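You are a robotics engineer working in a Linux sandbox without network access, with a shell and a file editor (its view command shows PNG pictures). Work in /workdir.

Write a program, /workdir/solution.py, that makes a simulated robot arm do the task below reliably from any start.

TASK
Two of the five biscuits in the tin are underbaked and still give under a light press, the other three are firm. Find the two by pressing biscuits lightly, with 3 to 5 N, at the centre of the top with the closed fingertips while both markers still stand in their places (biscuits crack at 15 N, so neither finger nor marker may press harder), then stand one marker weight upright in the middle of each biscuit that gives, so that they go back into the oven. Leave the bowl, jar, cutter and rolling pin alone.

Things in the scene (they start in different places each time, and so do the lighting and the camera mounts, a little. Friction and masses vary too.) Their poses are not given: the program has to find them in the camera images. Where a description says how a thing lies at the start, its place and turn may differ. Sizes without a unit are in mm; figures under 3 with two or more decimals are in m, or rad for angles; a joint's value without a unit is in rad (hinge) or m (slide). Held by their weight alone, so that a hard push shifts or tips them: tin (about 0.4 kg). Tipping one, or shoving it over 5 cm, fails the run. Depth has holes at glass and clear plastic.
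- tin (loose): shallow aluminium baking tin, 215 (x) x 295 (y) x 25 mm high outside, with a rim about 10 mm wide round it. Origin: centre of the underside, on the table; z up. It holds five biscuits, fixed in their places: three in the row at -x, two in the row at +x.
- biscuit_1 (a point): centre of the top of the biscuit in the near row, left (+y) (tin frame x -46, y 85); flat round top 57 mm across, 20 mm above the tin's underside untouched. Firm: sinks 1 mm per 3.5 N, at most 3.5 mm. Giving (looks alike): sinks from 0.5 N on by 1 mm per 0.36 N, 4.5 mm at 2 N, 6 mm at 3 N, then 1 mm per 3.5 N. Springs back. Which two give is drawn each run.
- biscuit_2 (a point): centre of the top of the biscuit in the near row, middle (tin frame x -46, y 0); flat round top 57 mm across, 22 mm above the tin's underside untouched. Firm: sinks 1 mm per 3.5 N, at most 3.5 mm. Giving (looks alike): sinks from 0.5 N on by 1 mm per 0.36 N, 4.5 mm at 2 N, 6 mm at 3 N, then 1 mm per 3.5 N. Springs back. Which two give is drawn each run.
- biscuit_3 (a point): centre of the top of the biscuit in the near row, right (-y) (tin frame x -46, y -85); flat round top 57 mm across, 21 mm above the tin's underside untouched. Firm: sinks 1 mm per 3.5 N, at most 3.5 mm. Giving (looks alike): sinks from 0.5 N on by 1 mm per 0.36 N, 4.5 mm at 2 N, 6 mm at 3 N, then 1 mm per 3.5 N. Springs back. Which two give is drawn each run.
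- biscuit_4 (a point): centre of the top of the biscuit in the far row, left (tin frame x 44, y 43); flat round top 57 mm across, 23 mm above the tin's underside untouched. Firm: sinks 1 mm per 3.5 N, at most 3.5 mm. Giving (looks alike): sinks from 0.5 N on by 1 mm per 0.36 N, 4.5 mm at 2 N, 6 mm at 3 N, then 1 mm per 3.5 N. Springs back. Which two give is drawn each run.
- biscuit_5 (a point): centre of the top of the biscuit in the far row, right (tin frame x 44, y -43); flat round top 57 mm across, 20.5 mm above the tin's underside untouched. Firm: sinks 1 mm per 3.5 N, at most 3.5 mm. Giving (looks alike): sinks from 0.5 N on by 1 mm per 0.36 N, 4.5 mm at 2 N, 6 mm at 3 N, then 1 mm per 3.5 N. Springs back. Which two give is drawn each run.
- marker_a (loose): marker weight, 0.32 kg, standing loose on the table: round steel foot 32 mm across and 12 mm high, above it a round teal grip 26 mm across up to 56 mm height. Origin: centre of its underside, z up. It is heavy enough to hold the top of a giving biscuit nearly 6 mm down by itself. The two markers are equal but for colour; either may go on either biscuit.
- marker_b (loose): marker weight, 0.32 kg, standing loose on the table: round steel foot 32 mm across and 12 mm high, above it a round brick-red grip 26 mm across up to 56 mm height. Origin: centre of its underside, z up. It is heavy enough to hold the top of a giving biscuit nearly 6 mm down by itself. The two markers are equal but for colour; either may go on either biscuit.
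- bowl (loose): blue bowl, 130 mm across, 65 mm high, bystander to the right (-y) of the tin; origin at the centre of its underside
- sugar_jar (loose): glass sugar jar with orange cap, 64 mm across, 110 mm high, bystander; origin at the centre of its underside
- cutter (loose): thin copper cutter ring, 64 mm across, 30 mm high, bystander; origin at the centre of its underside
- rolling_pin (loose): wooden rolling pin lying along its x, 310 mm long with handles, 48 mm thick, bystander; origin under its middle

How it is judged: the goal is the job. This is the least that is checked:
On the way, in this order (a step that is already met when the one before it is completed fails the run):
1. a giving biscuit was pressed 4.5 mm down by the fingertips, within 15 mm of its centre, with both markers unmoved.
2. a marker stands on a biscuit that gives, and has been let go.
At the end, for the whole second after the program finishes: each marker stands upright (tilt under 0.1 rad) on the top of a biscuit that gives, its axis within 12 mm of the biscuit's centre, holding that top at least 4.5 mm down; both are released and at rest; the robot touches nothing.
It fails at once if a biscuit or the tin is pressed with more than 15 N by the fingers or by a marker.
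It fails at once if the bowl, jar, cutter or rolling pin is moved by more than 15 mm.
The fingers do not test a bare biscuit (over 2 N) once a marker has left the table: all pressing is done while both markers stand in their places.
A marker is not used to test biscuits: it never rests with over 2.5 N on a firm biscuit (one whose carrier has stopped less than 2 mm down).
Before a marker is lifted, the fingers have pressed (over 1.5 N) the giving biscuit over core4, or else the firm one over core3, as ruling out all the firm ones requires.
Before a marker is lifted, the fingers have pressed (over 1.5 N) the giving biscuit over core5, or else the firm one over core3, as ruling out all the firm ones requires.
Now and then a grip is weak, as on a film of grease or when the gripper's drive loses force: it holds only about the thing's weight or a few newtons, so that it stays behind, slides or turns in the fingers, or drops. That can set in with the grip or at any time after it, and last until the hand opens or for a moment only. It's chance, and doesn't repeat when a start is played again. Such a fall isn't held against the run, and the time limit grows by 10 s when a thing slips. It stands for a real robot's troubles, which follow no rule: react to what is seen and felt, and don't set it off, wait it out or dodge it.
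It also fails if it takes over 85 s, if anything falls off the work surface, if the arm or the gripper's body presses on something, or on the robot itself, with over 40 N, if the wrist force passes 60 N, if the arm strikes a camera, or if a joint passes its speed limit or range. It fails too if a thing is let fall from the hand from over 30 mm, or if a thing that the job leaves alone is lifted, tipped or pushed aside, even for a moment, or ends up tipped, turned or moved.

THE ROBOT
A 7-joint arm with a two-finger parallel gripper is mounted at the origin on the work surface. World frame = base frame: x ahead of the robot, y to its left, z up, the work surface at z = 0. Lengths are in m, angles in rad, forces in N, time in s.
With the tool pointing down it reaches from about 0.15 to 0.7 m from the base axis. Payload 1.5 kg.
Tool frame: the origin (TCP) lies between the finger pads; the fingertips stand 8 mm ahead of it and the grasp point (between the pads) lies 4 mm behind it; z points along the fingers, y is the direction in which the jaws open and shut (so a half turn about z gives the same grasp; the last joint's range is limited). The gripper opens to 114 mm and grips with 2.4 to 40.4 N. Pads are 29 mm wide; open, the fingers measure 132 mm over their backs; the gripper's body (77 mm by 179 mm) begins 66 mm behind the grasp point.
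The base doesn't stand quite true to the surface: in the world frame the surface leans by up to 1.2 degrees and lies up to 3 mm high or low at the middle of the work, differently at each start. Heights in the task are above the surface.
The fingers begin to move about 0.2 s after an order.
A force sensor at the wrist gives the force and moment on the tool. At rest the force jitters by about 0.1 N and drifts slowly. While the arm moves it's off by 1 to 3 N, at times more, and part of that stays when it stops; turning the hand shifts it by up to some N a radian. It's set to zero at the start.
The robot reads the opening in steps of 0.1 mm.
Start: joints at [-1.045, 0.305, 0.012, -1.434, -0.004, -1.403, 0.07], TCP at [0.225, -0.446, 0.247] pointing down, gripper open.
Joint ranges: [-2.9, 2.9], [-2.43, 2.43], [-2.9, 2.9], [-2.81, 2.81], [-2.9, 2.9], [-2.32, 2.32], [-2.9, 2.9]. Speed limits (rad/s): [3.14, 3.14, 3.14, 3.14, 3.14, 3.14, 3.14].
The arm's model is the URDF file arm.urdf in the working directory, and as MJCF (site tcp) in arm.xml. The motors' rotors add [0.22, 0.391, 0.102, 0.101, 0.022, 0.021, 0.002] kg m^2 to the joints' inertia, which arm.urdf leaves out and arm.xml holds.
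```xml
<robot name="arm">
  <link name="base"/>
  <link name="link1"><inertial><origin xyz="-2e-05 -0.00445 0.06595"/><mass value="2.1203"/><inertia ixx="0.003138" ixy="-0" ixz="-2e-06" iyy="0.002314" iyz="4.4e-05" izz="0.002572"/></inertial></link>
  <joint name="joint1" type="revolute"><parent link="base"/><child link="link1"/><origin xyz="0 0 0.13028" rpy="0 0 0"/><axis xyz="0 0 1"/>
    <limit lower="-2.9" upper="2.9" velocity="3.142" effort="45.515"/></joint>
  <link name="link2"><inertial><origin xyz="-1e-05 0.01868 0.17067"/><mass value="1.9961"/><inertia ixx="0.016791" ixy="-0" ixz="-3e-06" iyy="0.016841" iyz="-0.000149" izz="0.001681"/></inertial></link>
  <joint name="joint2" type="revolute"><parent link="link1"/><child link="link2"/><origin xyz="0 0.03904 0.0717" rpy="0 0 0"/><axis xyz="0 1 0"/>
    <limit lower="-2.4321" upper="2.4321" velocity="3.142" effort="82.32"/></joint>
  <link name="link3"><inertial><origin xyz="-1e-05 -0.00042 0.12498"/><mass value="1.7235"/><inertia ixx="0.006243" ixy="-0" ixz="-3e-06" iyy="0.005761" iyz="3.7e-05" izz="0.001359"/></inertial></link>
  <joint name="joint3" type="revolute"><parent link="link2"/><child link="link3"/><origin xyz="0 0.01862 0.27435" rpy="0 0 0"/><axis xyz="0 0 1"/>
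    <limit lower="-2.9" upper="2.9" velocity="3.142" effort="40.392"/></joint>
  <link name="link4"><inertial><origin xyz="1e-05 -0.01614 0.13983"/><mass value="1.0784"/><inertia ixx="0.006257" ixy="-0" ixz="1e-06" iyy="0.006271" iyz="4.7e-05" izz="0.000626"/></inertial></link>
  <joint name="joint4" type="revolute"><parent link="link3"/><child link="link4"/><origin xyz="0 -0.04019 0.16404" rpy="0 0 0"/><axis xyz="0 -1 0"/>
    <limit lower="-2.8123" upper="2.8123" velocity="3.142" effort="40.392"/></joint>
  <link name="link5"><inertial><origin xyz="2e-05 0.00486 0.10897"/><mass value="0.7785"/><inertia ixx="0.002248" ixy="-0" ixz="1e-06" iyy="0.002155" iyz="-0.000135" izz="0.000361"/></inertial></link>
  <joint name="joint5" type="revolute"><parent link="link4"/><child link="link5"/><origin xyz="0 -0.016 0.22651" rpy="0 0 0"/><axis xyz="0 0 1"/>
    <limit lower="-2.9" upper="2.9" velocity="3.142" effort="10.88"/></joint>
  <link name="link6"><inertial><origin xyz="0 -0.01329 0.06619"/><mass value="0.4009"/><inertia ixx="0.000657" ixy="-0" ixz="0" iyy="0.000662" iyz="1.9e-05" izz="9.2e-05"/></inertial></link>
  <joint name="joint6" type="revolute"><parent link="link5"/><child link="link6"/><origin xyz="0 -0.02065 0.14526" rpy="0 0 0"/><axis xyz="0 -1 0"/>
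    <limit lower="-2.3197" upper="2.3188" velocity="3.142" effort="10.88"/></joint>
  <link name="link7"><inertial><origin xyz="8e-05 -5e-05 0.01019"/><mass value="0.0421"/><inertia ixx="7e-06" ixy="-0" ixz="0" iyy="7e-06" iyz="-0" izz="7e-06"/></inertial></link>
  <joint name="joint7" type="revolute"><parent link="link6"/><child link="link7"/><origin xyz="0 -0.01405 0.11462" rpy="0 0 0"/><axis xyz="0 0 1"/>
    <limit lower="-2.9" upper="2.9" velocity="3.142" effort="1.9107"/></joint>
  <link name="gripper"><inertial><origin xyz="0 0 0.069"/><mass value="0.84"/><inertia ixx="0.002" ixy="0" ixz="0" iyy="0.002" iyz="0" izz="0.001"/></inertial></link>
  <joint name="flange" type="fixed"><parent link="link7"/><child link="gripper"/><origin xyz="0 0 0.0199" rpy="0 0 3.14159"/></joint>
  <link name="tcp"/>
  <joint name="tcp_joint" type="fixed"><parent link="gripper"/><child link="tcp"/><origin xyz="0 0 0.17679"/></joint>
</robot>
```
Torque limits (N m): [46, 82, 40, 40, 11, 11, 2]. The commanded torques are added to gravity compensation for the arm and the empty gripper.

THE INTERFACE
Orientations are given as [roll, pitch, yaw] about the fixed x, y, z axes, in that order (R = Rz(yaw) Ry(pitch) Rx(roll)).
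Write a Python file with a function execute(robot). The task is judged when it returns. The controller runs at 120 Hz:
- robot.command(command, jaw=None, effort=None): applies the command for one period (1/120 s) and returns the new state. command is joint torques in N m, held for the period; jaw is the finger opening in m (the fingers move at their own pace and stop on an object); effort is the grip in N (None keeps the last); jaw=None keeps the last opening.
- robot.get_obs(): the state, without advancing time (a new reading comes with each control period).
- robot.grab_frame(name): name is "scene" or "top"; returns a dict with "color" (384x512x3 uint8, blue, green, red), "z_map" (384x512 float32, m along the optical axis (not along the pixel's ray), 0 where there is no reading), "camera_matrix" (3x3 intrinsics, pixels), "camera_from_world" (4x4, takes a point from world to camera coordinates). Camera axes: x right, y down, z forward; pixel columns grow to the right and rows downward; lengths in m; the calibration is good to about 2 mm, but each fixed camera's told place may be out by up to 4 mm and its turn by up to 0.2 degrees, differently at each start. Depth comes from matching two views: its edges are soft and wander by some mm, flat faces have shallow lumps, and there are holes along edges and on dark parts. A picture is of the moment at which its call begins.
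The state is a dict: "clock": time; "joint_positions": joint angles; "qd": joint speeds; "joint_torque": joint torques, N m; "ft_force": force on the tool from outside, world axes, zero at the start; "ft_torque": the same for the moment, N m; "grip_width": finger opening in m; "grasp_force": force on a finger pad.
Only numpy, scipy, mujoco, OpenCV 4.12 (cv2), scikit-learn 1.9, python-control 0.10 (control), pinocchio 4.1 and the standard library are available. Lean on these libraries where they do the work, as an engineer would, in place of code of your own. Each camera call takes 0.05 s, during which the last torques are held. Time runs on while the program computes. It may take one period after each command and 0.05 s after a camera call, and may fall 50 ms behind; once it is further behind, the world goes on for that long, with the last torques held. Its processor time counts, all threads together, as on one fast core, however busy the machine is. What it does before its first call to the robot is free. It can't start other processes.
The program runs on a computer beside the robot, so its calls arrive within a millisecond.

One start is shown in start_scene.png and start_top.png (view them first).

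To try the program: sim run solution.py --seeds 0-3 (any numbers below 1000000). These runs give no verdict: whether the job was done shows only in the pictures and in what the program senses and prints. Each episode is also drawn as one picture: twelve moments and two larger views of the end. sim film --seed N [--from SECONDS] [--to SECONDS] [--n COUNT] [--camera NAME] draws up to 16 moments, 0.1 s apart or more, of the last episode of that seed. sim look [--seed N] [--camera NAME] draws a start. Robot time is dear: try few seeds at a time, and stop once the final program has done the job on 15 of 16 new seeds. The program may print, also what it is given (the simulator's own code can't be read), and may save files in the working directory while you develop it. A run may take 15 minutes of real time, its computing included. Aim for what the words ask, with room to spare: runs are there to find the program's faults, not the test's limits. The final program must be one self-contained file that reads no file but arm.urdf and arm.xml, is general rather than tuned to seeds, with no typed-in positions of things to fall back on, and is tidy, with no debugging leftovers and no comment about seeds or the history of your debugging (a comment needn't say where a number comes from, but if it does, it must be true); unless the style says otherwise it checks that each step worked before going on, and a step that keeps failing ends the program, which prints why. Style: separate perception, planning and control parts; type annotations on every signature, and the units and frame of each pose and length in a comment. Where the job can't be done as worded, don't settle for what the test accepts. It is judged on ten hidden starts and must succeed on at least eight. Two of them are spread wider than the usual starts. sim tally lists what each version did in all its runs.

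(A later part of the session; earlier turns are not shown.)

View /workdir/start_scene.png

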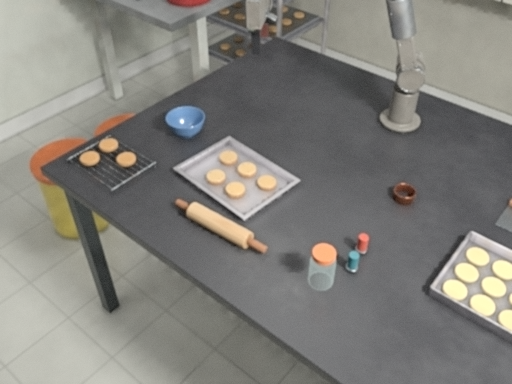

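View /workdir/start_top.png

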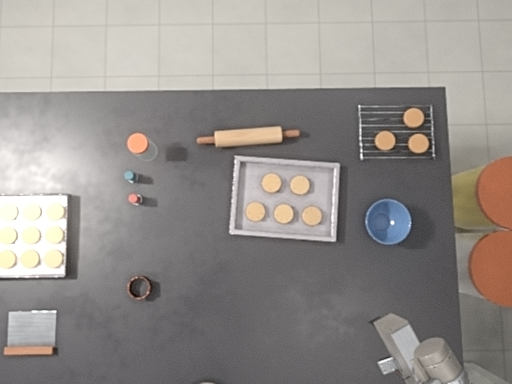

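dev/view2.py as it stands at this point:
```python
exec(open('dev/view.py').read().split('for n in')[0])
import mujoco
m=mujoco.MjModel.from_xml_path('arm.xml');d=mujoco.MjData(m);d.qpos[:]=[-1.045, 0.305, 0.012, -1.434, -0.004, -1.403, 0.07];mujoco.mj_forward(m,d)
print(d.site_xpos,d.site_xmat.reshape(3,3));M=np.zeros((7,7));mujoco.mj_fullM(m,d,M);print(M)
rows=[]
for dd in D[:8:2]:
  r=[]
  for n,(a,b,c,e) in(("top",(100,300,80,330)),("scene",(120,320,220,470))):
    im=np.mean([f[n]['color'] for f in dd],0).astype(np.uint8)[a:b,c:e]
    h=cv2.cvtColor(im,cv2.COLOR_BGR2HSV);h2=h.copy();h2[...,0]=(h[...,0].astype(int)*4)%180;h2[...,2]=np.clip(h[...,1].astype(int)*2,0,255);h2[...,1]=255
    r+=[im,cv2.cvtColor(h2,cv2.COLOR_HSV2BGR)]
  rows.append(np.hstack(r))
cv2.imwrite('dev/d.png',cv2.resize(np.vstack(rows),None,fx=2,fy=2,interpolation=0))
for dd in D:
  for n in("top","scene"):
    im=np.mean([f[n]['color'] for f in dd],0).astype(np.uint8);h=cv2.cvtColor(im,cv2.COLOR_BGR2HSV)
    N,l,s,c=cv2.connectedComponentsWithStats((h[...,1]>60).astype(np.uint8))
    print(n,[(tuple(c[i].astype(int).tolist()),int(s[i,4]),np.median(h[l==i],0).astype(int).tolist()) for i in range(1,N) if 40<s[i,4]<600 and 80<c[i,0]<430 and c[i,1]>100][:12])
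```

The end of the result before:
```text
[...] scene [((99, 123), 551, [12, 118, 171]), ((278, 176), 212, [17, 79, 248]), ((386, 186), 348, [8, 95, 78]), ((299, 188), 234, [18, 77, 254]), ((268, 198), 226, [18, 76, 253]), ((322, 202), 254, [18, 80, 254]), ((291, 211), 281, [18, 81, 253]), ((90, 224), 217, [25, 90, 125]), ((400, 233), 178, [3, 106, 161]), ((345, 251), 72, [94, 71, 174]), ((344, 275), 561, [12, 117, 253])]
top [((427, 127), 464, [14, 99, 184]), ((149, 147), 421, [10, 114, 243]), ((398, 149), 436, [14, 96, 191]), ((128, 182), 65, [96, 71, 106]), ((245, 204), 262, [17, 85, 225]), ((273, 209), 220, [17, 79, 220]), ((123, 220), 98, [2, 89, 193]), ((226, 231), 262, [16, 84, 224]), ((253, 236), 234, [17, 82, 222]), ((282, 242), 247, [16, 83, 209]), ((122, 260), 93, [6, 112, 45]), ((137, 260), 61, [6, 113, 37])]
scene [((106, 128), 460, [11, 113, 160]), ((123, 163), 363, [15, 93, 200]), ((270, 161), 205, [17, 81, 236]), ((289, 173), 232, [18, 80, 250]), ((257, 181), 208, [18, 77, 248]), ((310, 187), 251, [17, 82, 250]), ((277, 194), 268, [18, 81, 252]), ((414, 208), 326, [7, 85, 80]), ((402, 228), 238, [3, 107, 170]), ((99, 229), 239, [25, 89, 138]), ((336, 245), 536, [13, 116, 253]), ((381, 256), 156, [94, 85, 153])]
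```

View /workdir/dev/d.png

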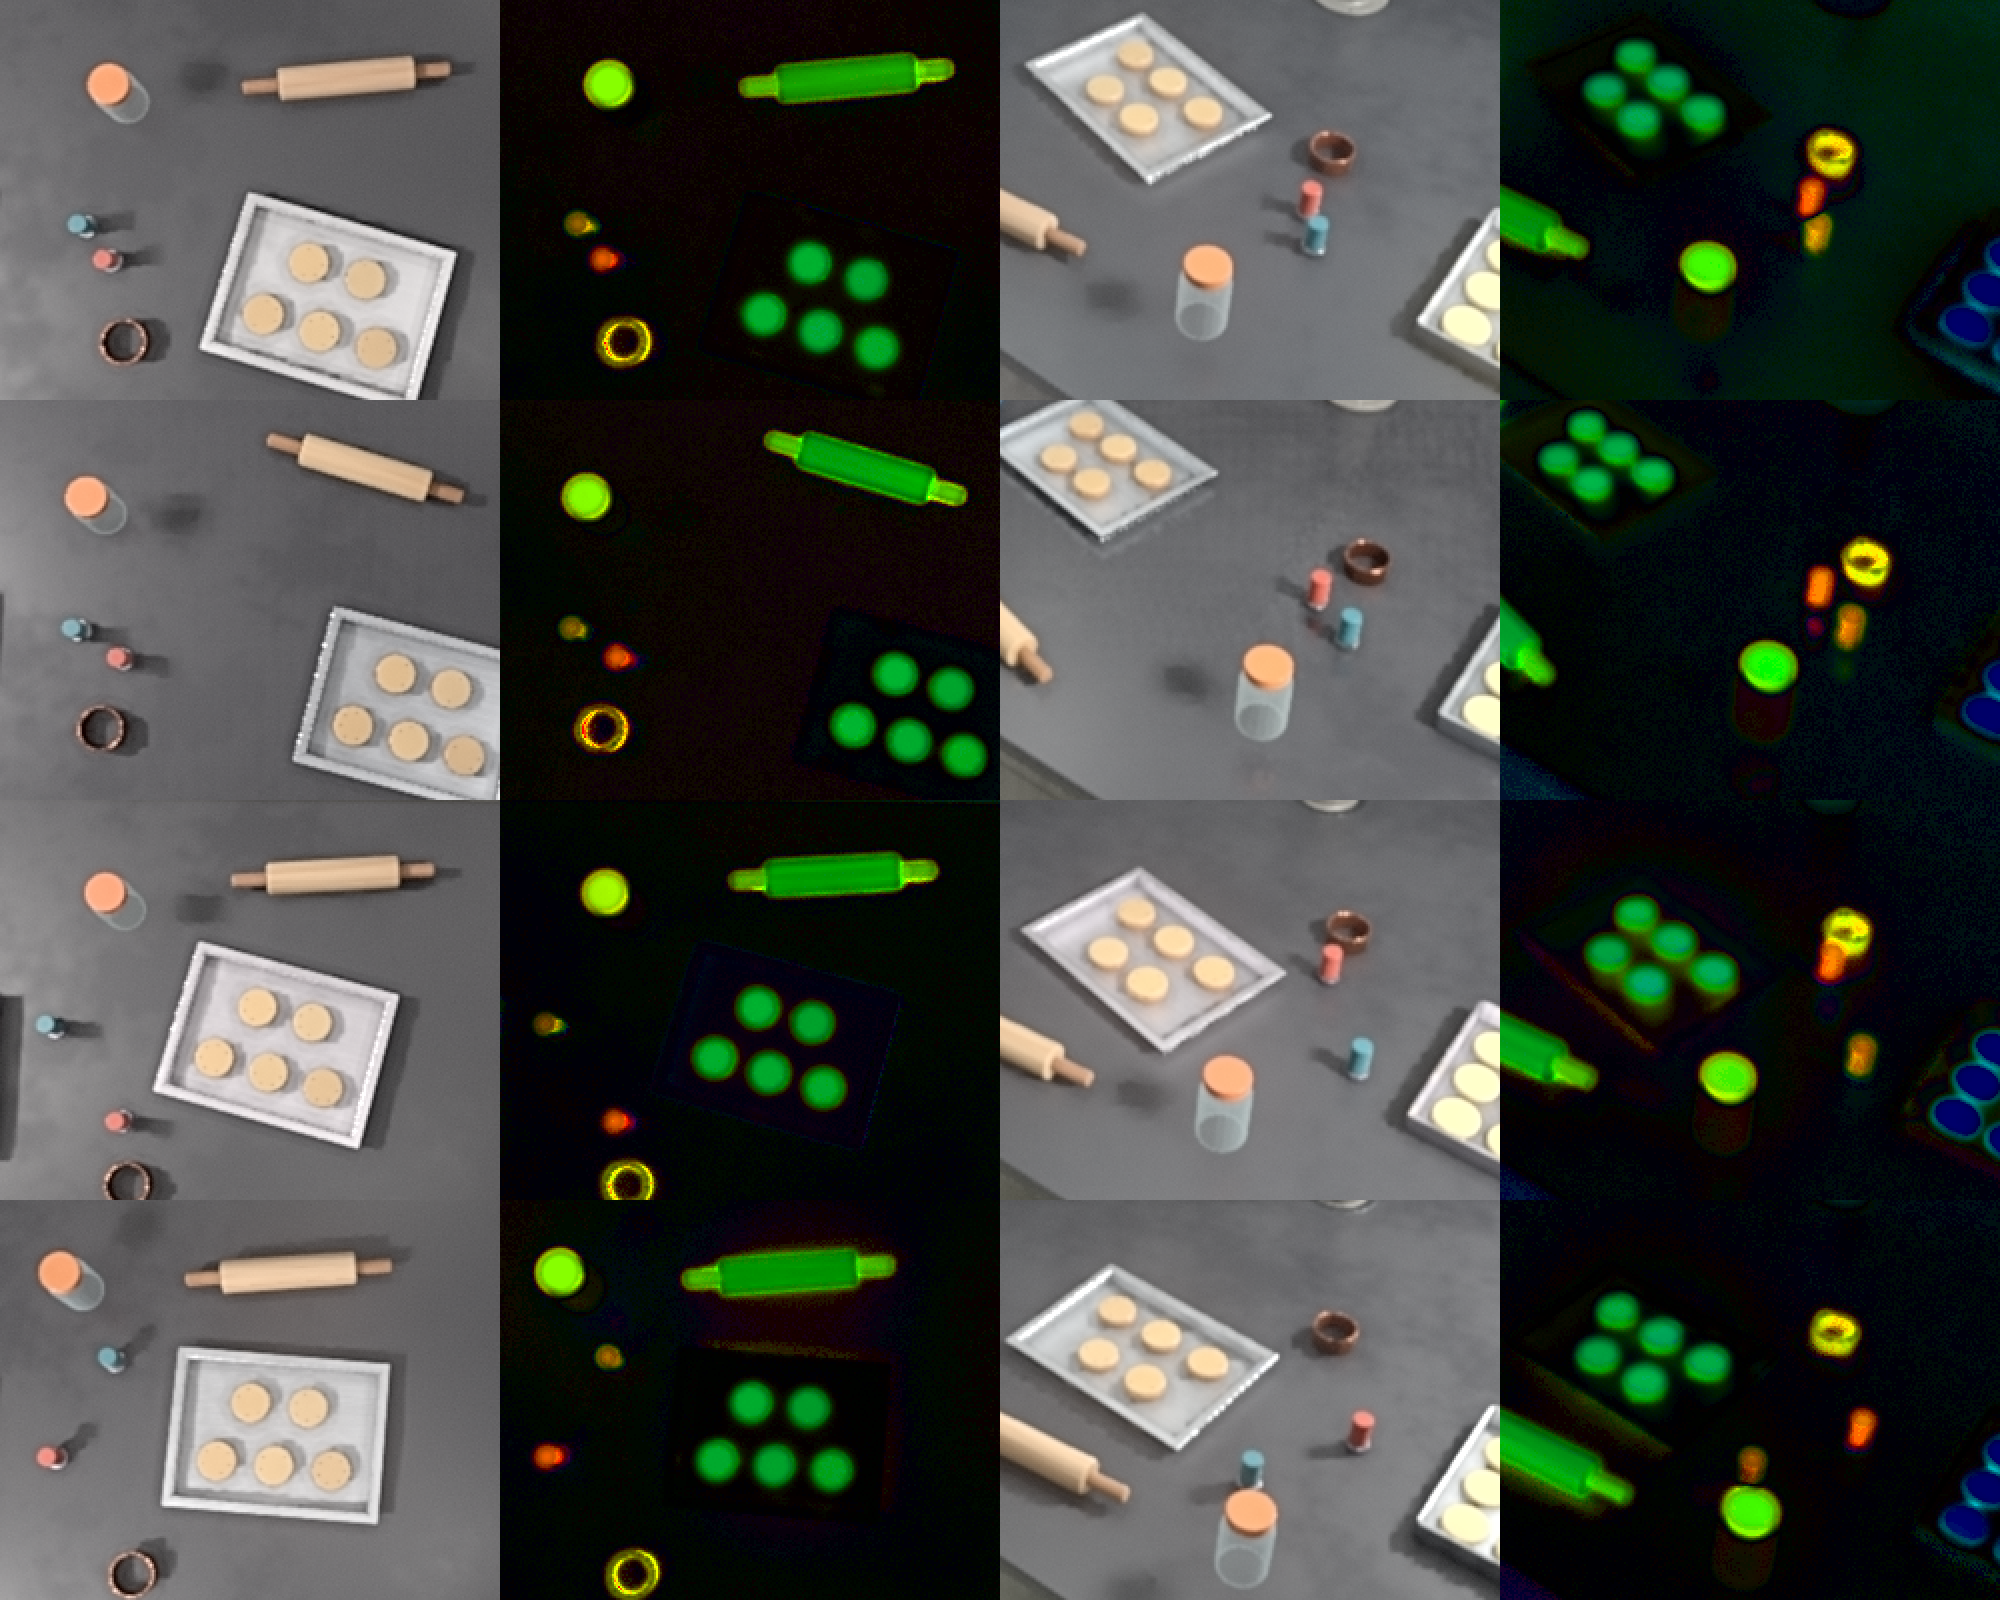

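```bash
cd /workdir; cat > dev/p1.py <<'E'
exec(open('dev/view.py').read().split('for n in')[0])
import itertools
B=np.array([[-46,85,20],[-46,0,22],[-46,-85,21],[44,43,23],[44,-43,20.5]])/1e3
for dd in D:
  for n in("top","scene"):
    f=dd[0][n];K=f['camera_matrix'];T=np.linalg.inv(f['camera_from_world'])
    z=np.median([x[n]['z_map'] for x in dd],0);im=np.mean([x[n]['color'] for x in dd],0).astype(np.float32)
    v,u=np.indices(z.shape);R=np.stack([(u-K[0,2])/K[0,0],(v-K[1,2])/K[1,1],np.ones_like(z)],-1)@T[:3,:3].T
    P=R*z[...,None]+T[:3,3]
    m=(z>0)&(abs(P[...,2])<.03)&(P[...,0]>.1)&(P[...,0]<.8)&(abs(P[...,1])<.5)
    Q=P[m];A=np.c_[Q[:,0]-.45,Q[:,1],np.ones(len(Q))];k=np.ones(len(Q),bool)
    for t in(.012,.008,.005,.005,.005):
        c=np.linalg.lstsq(A[k],Q[k,2],rcond=None)[0];k=abs(A@c-Q[:,2])<t
    g=np.median(im[m][k],0);im=im*g.mean()/g
    def hit(uv,h):
        r=T[:3,:3]@np.array([(uv[0]-K[0,2])/K[0,0],(uv[1]-K[1,2])/K[1,1],1]);nn=np.array([-c[0],-c[1],1]);d0=c[2]-.45*c[0]+h
        return (T[:3,3]+r*(d0-nn@T[:3,3])/(nn@r))[:2]
    b,gg,r=im.transpose(2,0,1)
    s=r-b;hs=cv2.cvtColor(im/255,cv2.COLOR_BGR2HSV)
    N,l,st,ce=cv2.connectedComponentsWithStats(((s>50)&(hs[...,0]>24)&(hs[...,0]<48)).astype(np.uint8))
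    C=[hit(ce[i],.019) for i in range(1,N) if 100<st[i,4]<520]
    C=np.array([p for p in C if abs(p[1])<.33 and .2<p[0]<.7]);
    out=[]
    for sg in(1,-1):
        sc=cv2.GaussianBlur(sg*((r-gg)-.67*(gg-b)),(0,0),1);h=P[...,2]
        ok=(abs(P[...,1]-.3)<.2)&(P[...,0]<.66)&(P[...,0]>.2)&(h<.08)&(z>0)&(cv2.dilate((h>.09).astype(np.uint8)*(z>0),np.ones((9,9)))==0)
        y,x=np.unravel_index(np.argmax(sc*ok),sc.shape);N,l,st,ce=cv2.connectedComponentsWithStats((sc>.45*sc[y,x]).astype(np.uint8))
        out+=[hit(ce[l[y,x]],.04)*1e3,int(sc[y,x]),st[l[y,x],4]]
    print(n.ljust(5),c*[57.3,57.3,1e3],g.round(),len(C),(C.mean(0)*1e3).round(1),*[np.round(o,1) for o in out])
E
python3 dev/p1.py
```

```text
top   [-0.0165  0.7     5.7698] [102. 100. 101.] 5 [ 456.  -106.6] [525.6 211.2] 81 80 [576.3 249.2] 41 79
scene [-0.2623  0.7716 11.6454] [114. 111. 109.] 6 [494.5 -56.2] [517.7 211.7] 94 140 [569.9 250.5] 53 123
top   [-0.9718  0.1677  3.8958] [92. 91. 92.] 5 [ 619.8 -155.8] [415.8 211.4] 77 82 [560.7  99. ] 41 74
scene [-0.8508  0.0441  2.672 ] [94. 92. 91.] 5 [ 635.  -153.1] [428.  207.7] 98 157 [573.2  96.6] 53 161
top   [0.3276 0.7641 1.5682] [99. 96. 98.] 5 [ 442.1 -238.5] [521.3 196.8] 80 77 [562.4 264.5] 38 74
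scene [ 0.1459  0.9445 -4.3452] [110. 107. 107.] 4 [ 497.4 -106. ] [516.5 200.9] 98 151 [557.6 267.1] 58 153
top   [ 1.1847  0.206  -6.3849] [112. 110. 110.] 5 [ 631.4 -106.7] [554.6 198.9] 89 74 [523.1 302.9] 38 76
scene [ 1.2337  0.2376 -6.535 ] [107. 106. 105.] 6 [644.2 -52.3] [556.5 199.4] 93 172 [524.9 302.3] 60 145
top   [-0.734  -0.2001  2.4246] [104. 103. 105.] 5 [539.  -11.6] [430.3 216.2] 83 78 [571.4 329.1] 37 70
scene [-0.797  -0.1159  4.5709] [111. 109. 110.] 6 [566.8  27.3] [428.6 215.7] 92 171 [566.1 326.8] 58 143
top   [-0.0226  1.0186 -0.9226] [96. 94. 94.] 5 [492.2 -35.5] [623.6 287. ] 82 84 [571.  340.5] 41 81
scene [-0.1736  0.8808  6.7959] [100.  98.  97.] 5 [503.6 -32.3] [629.  284.7] 101 181 [575.1 336.2] 56 162
top   [-0.743   0.0045  5.1357] [112. 110. 112.] 5 [553.1 -34.9] [526.3 293.6] 86 82 [428.1 445.2] 28 307
scene [-0.6643  0.1354  6.1131] [116. 115. 116.] 5 [563.9 -29.5] [529.5 292.2] 83 134 [498.1 462.3] 41 652
top   [0.687  0.8829 1.5523] [99. 96. 97.] 5 [ 533.2 -123.9] [531.9 262.2] 74 80 [646.9 263.2] 39 74
scene [0.4275 0.996  9.2482] [110. 108. 109.] 6 [563.1 -68.1] [537.  266.9] 96 162 [649.7 266.8] 57 150
```

```bash
cd /workdir; cat > dev/c1.py <<'E'
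import numpy as np, mujoco, pickle
from scipy.spatial.transform import Rotation as Rot
DT=1/120
class Arm:
    def __init__(s,r):
        s.r=r;s.m=mujoco.MjModel.from_xml_path('arm.xml');s.d=mujoco.MjData(s.m);s.m.opt.gravity[:]=0
        s.o=r.get_obs();s.q=s.o['joint_positions'].copy();s.qd=np.zeros(7);s.I=np.zeros(7);s.log=[];s.jaw=0;s.tag=0
        s.p,s.R=s.fk(s.q)
    def fk(s,q):
        s.d.qpos[:]=q;mujoco.mj_kinematics(s.m,s.d);mujoco.mj_comPos(s.m,s.d);return s.d.site_xpos[0].copy(),s.d.site_xmat[0].reshape(3,3).copy()
    def ik(s,p,R,q):
        q=q.copy();J=np.zeros((6,7))
        for i in range(2):
            a,b=s.fk(q);mujoco.mj_jacSite(s.m,s.d,J[:3],J[3:],0);e=np.r_[p-a,Rot.from_matrix(R@b.T).as_rotvec()]
            k=[0,1,3,4,5,6];q[k]+=np.linalg.solve(J[:,k],e)
        return q
    def step(s,p,R):
        q=s.ik(p,R,s.q);qd=(q-s.q)/DT;qdd=(qd-s.qd)/DT
        s.d.qpos[:]=s.q;s.d.qvel[:]=qd;mujoco.mj_forward(s.m,s.d);M=np.zeros((7,7));mujoco.mj_fullM(s.m,s.d,M)
        e=s.q-s.o['joint_positions'];ed=(qd+s.qd)/2-s.o['qd']
        M2=M+np.diag([0,0,0,0,0,0,.002])
        s.I+=M2@e*900*6*DT
        tau=M@np.clip(qdd,-20,20)+s.d.qfrc_bias+M2@(900*e+48*ed)+s.I
        s.o=s.r.command(tau,s.jaw,20);s.q,s.qd,s.p,s.R=q,qd,p,R
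        s.log.append(np.r_[s.o['clock'],p,s.fk(s.o['joint_positions'])[0],s.o['ft_force'],e,tau,qd,s.o['qd'],s.tag])
    def move(s,p,T):
        p0=s.p;p=np.array(p);n=int(T/DT)
        for i in range(1,n+1):
            t=i/n;s.step(p0+(p-p0)*t**3*(10-15*t+6*t*t),s.R)
def execute(r):
    a=Arm(r);a.move(a.p,.3);fr=[]
    a.move([.456,-.1,.1],2);a.move([.456,-.107,.052],.7);a.move(a.p,.4)
    fr.append({n:r.grab_frame(n) for n in('top','scene')})
    for xy in([.411,-.108],[.434,-.026],[.389,-.19],[.51,-.077],[.487,-.16]):
        a.tag=0;a.move([*xy,.052],.8);a.move(a.p,.3);f0=np.mean([l[9] for l in a.log[-15:]]);a.tag=1;v=0;n=0
        for i in range(600):
            f=a.o['ft_force'][2]-f0;v+=np.clip(np.clip((4-f)*.004,-.01,.01)-v,-.004,.001);a.step(a.p-[0,0,v*DT],a.R)
            n+=f>3.5
            if n>40:break
        a.tag=2;a.move([*xy,.052],.8);a.move(a.p,.2)
    pickle.dump((np.array(a.log),fr),open('data/c1.pkl','wb'))
E
sim run dev/c1.py --seeds 0; python3 -c "import matplotlib; print(matplotlib.__version__)"
```

```text
seed 0: ran (30.01 s)
  peaks (forces smoothed over 0.04 s; joint_speed as a share of its limit): {'wrist_N': 5.47, 'joint_speed': 0.5}
seed 0 drawn, picture: /workdir/pics/film_9_0.png
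1 run
3.11.2
```

```bash
cd /workdir; cat > dev/pl.py <<'E'
import pickle,numpy as np,matplotlib.pyplot as P,cv2
L,fr=pickle.load(open('data/c1.pkl','rb'));t=L[:,0]
f,a=P.subplots(6,1,figsize=(18,14),sharex=True)
a[0].plot(t,L[:,[3,6]]*1e3);a[0].set_ylim(20,55);a[1].plot(t,(L[:,1:4]-L[:,4:7])*1e3);a[2].plot(t,L[:,7:10]);a[3].plot(t,L[:,10:17]*1e3);a[3].legend(range(1,8));a[4].plot(t,L[:,17:24]);a[5].plot(t,L[:,31:38]-L[:,24:31])
[x.grid() for x in a];P.tight_layout();P.savefig('dev/p.png')
cv2.imwrite('dev/d.png',cv2.resize(np.hstack([fr[0]['top']['color'][150:384,150:384],fr[0]['scene']['color'][:234,180:414]]),None,fx=4,fy=4,interpolation=cv2.INTER_CUBIC))
E
python3 dev/pl.py
```

View /workdir/dev/p.png

View /workdir/dev/d.png

View /workdir/pics/film_9_0.png

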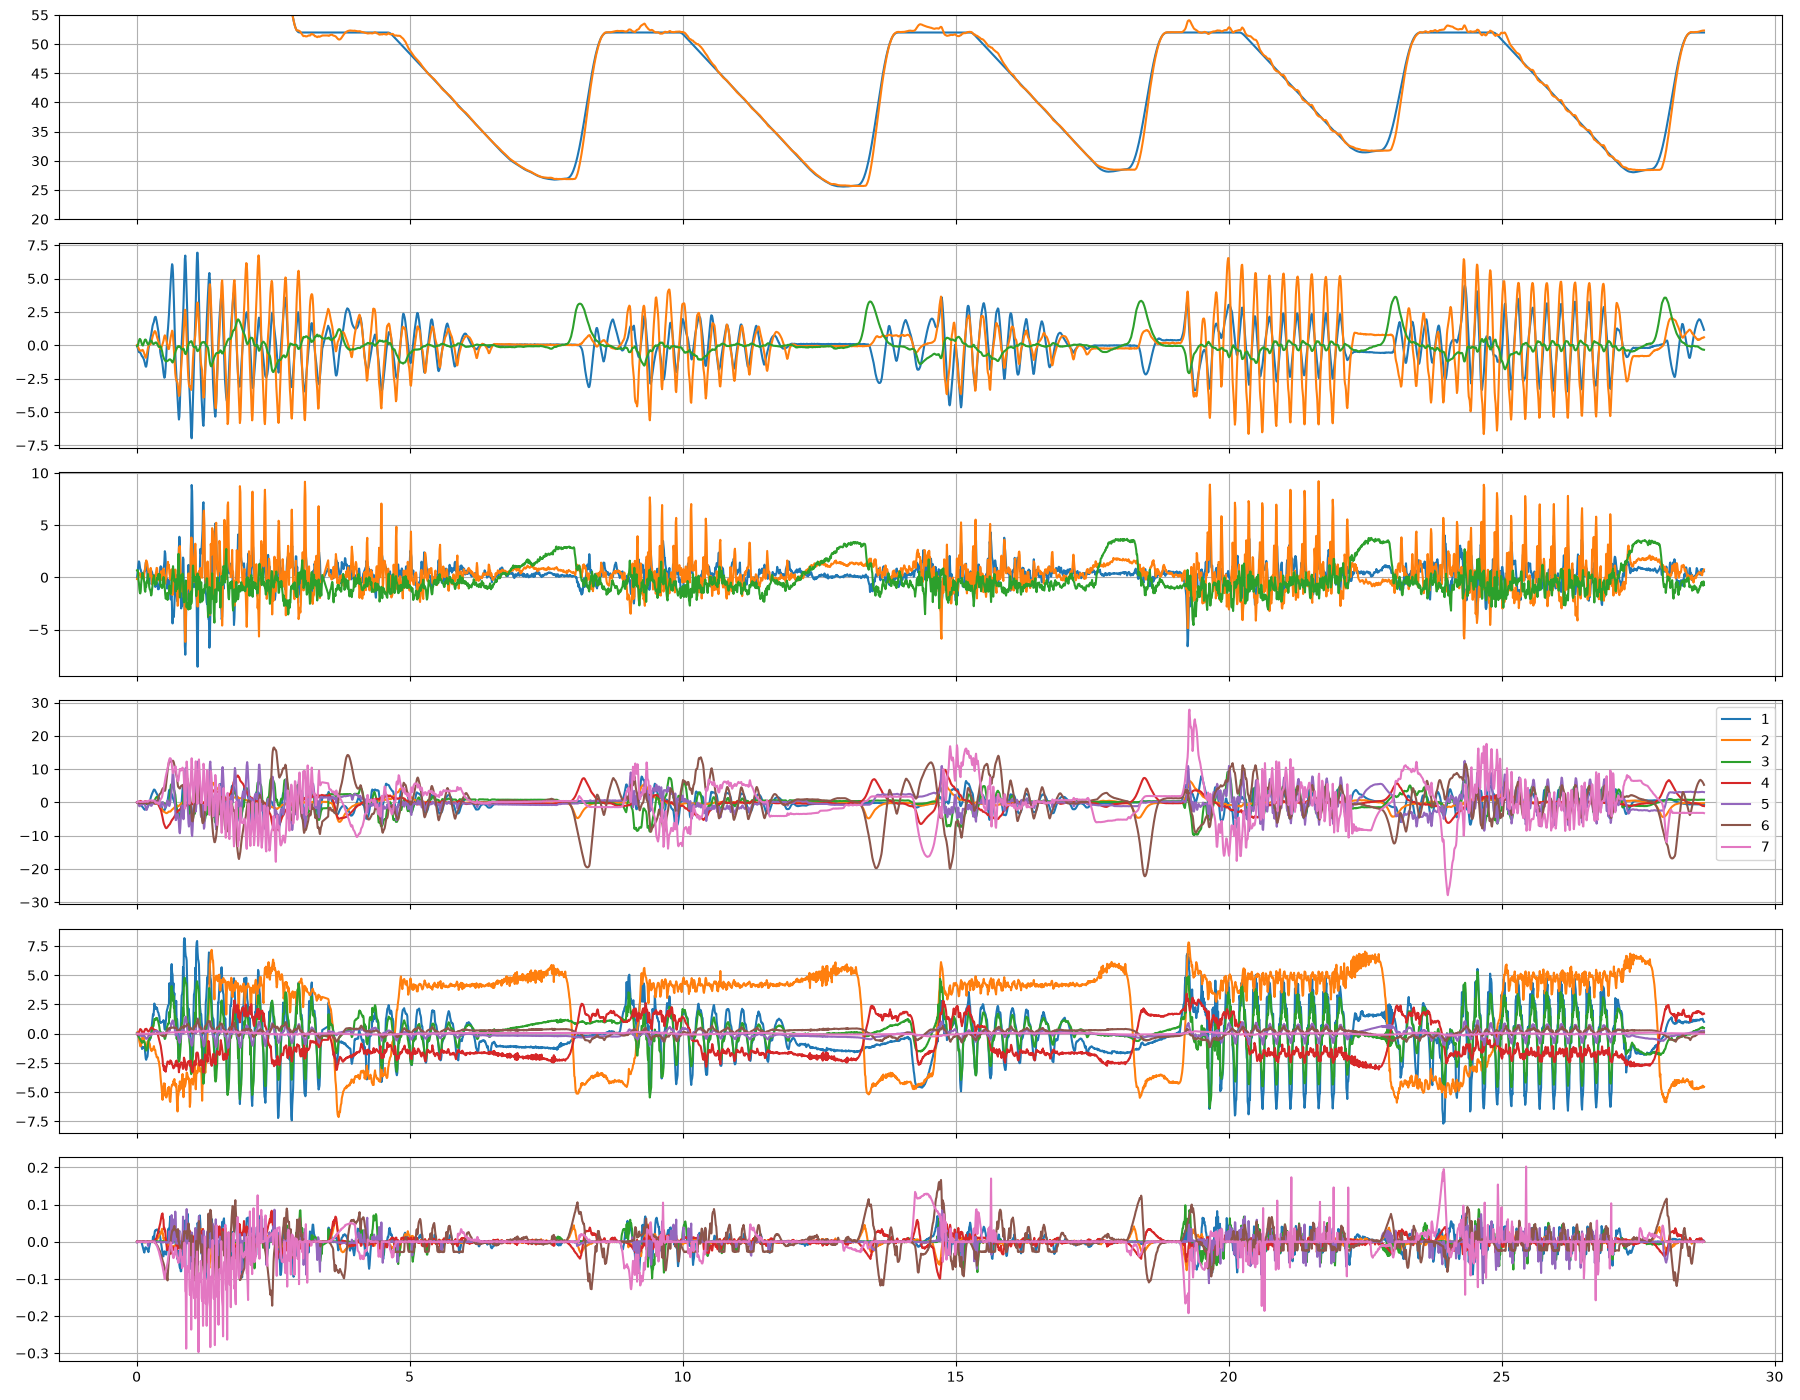

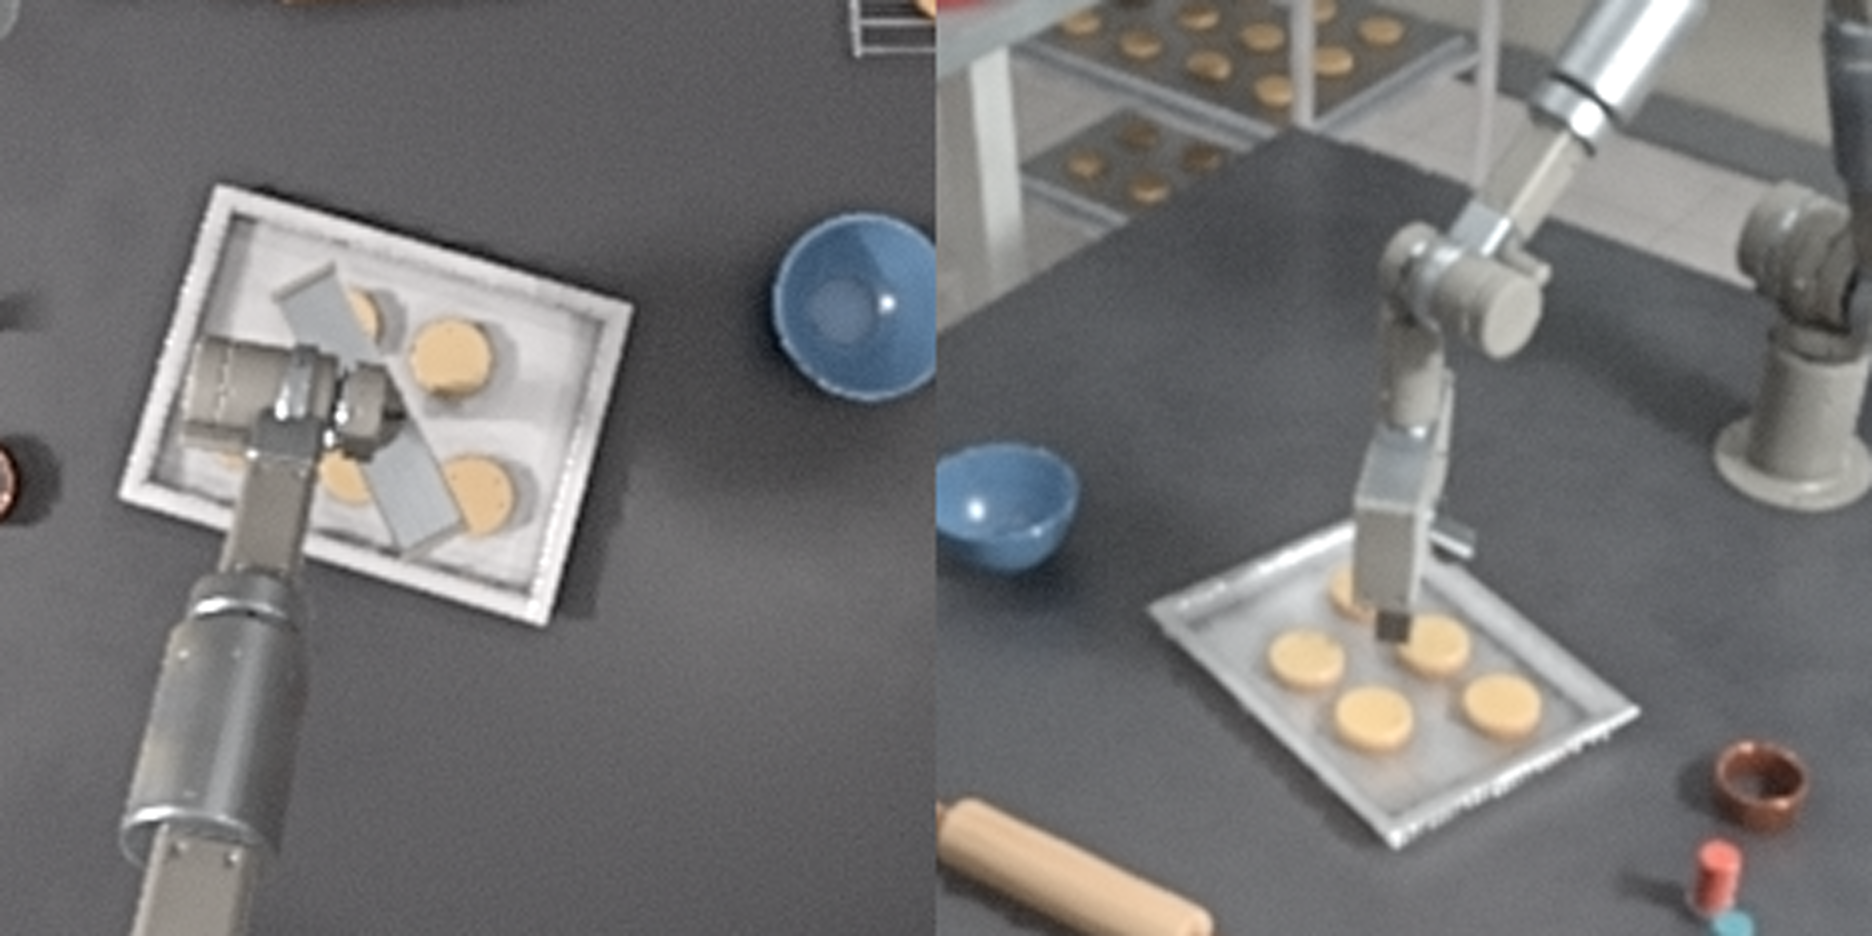

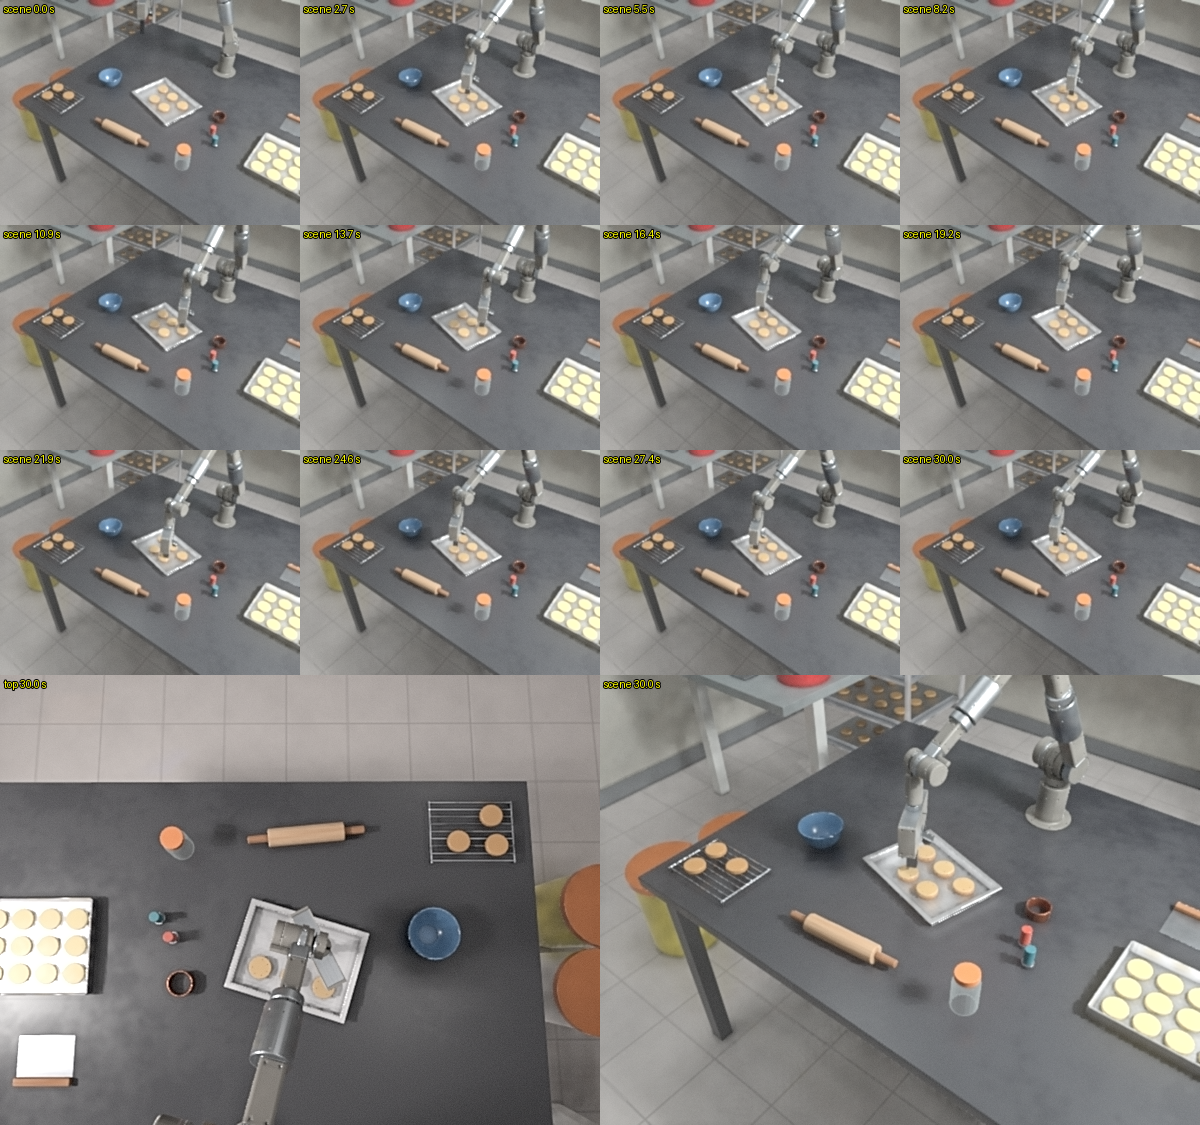

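```bash
cd /workdir; cat > dev/pl2.py <<'E'
import pickle,numpy as np,matplotlib.pyplot as P,cv2
L,fr=pickle.load(open('data/c1.pkl','rb'));
f,a=P.subplots(7,3,figsize=(20,15))
for c,(t0,t1) in enumerate([(0,1.),(7.6,8.8),(20.5,21.2)]):
  l=L[(L[:,0]>t0)&(L[:,0]<t1)];t=l[:,0]
  for j in range(7):
    a[j,c].plot(t,-l[:,10+j]*1e3,'.-',label='q-qref mrad');a[j,c].plot(t,l[:,31+j]*50,label='qd*50');a[j,c].plot(t[1:],(l[1:,24+j]-np.diff(l[:,10+j])*120)*50,label='dq*50');a[j,c].plot(t,l[:,17+j]*[1,1,1,1,5,5,50][j],'k');a[j,c].grid()
a[0,0].legend();P.tight_layout();P.savefig('dev/p.png')
E
python3 dev/pl2.py
```

View /workdir/dev/p.png

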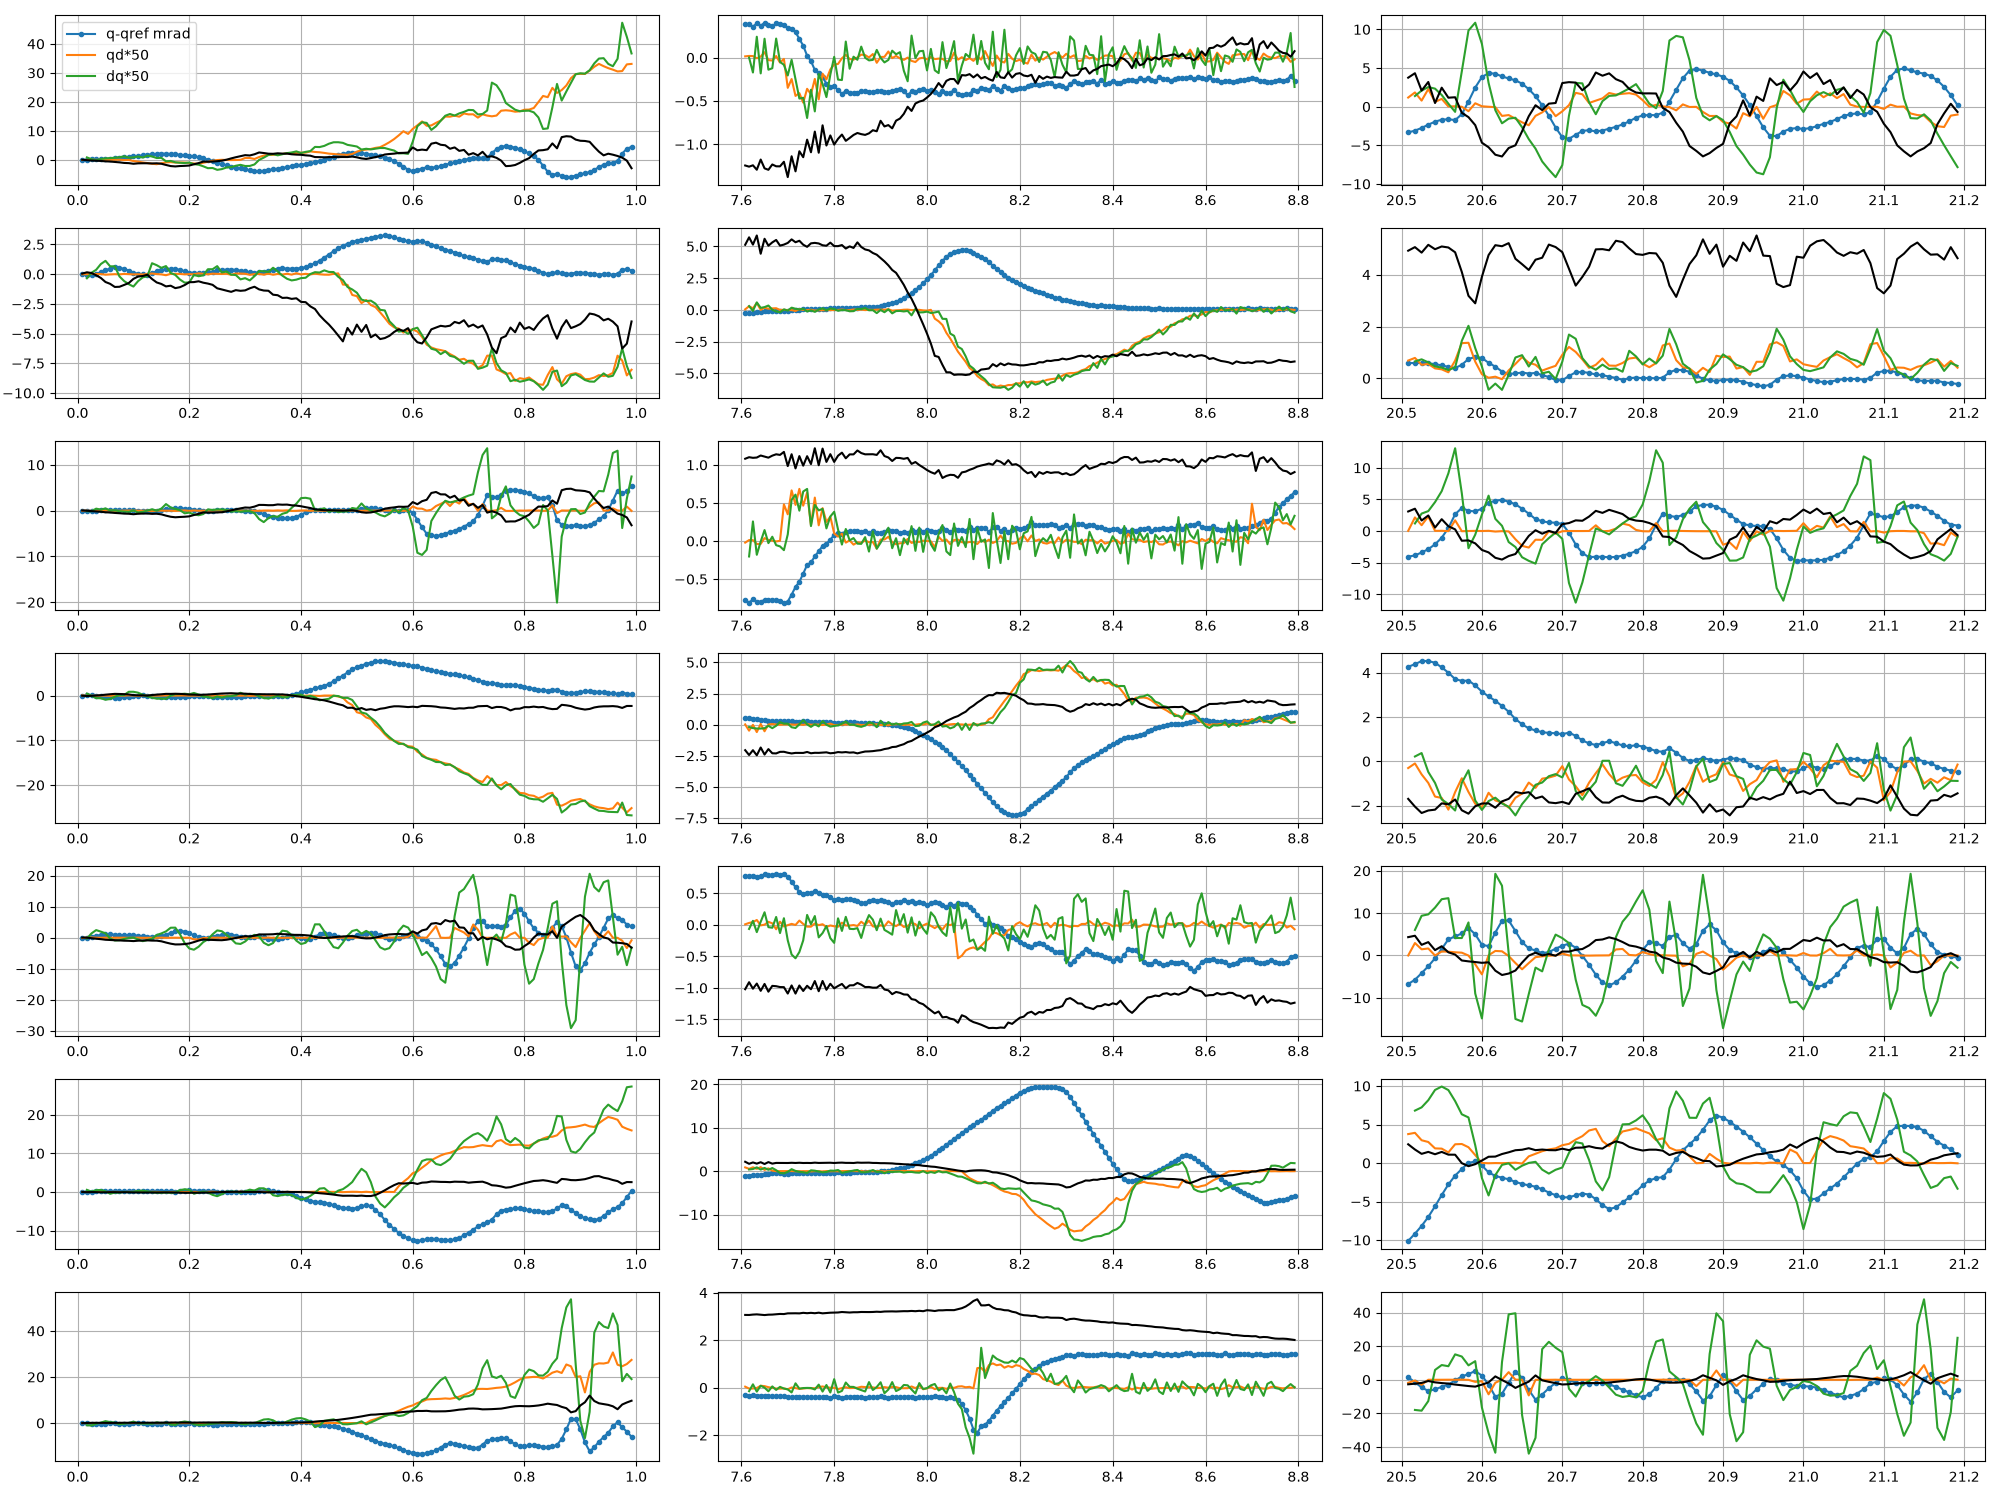

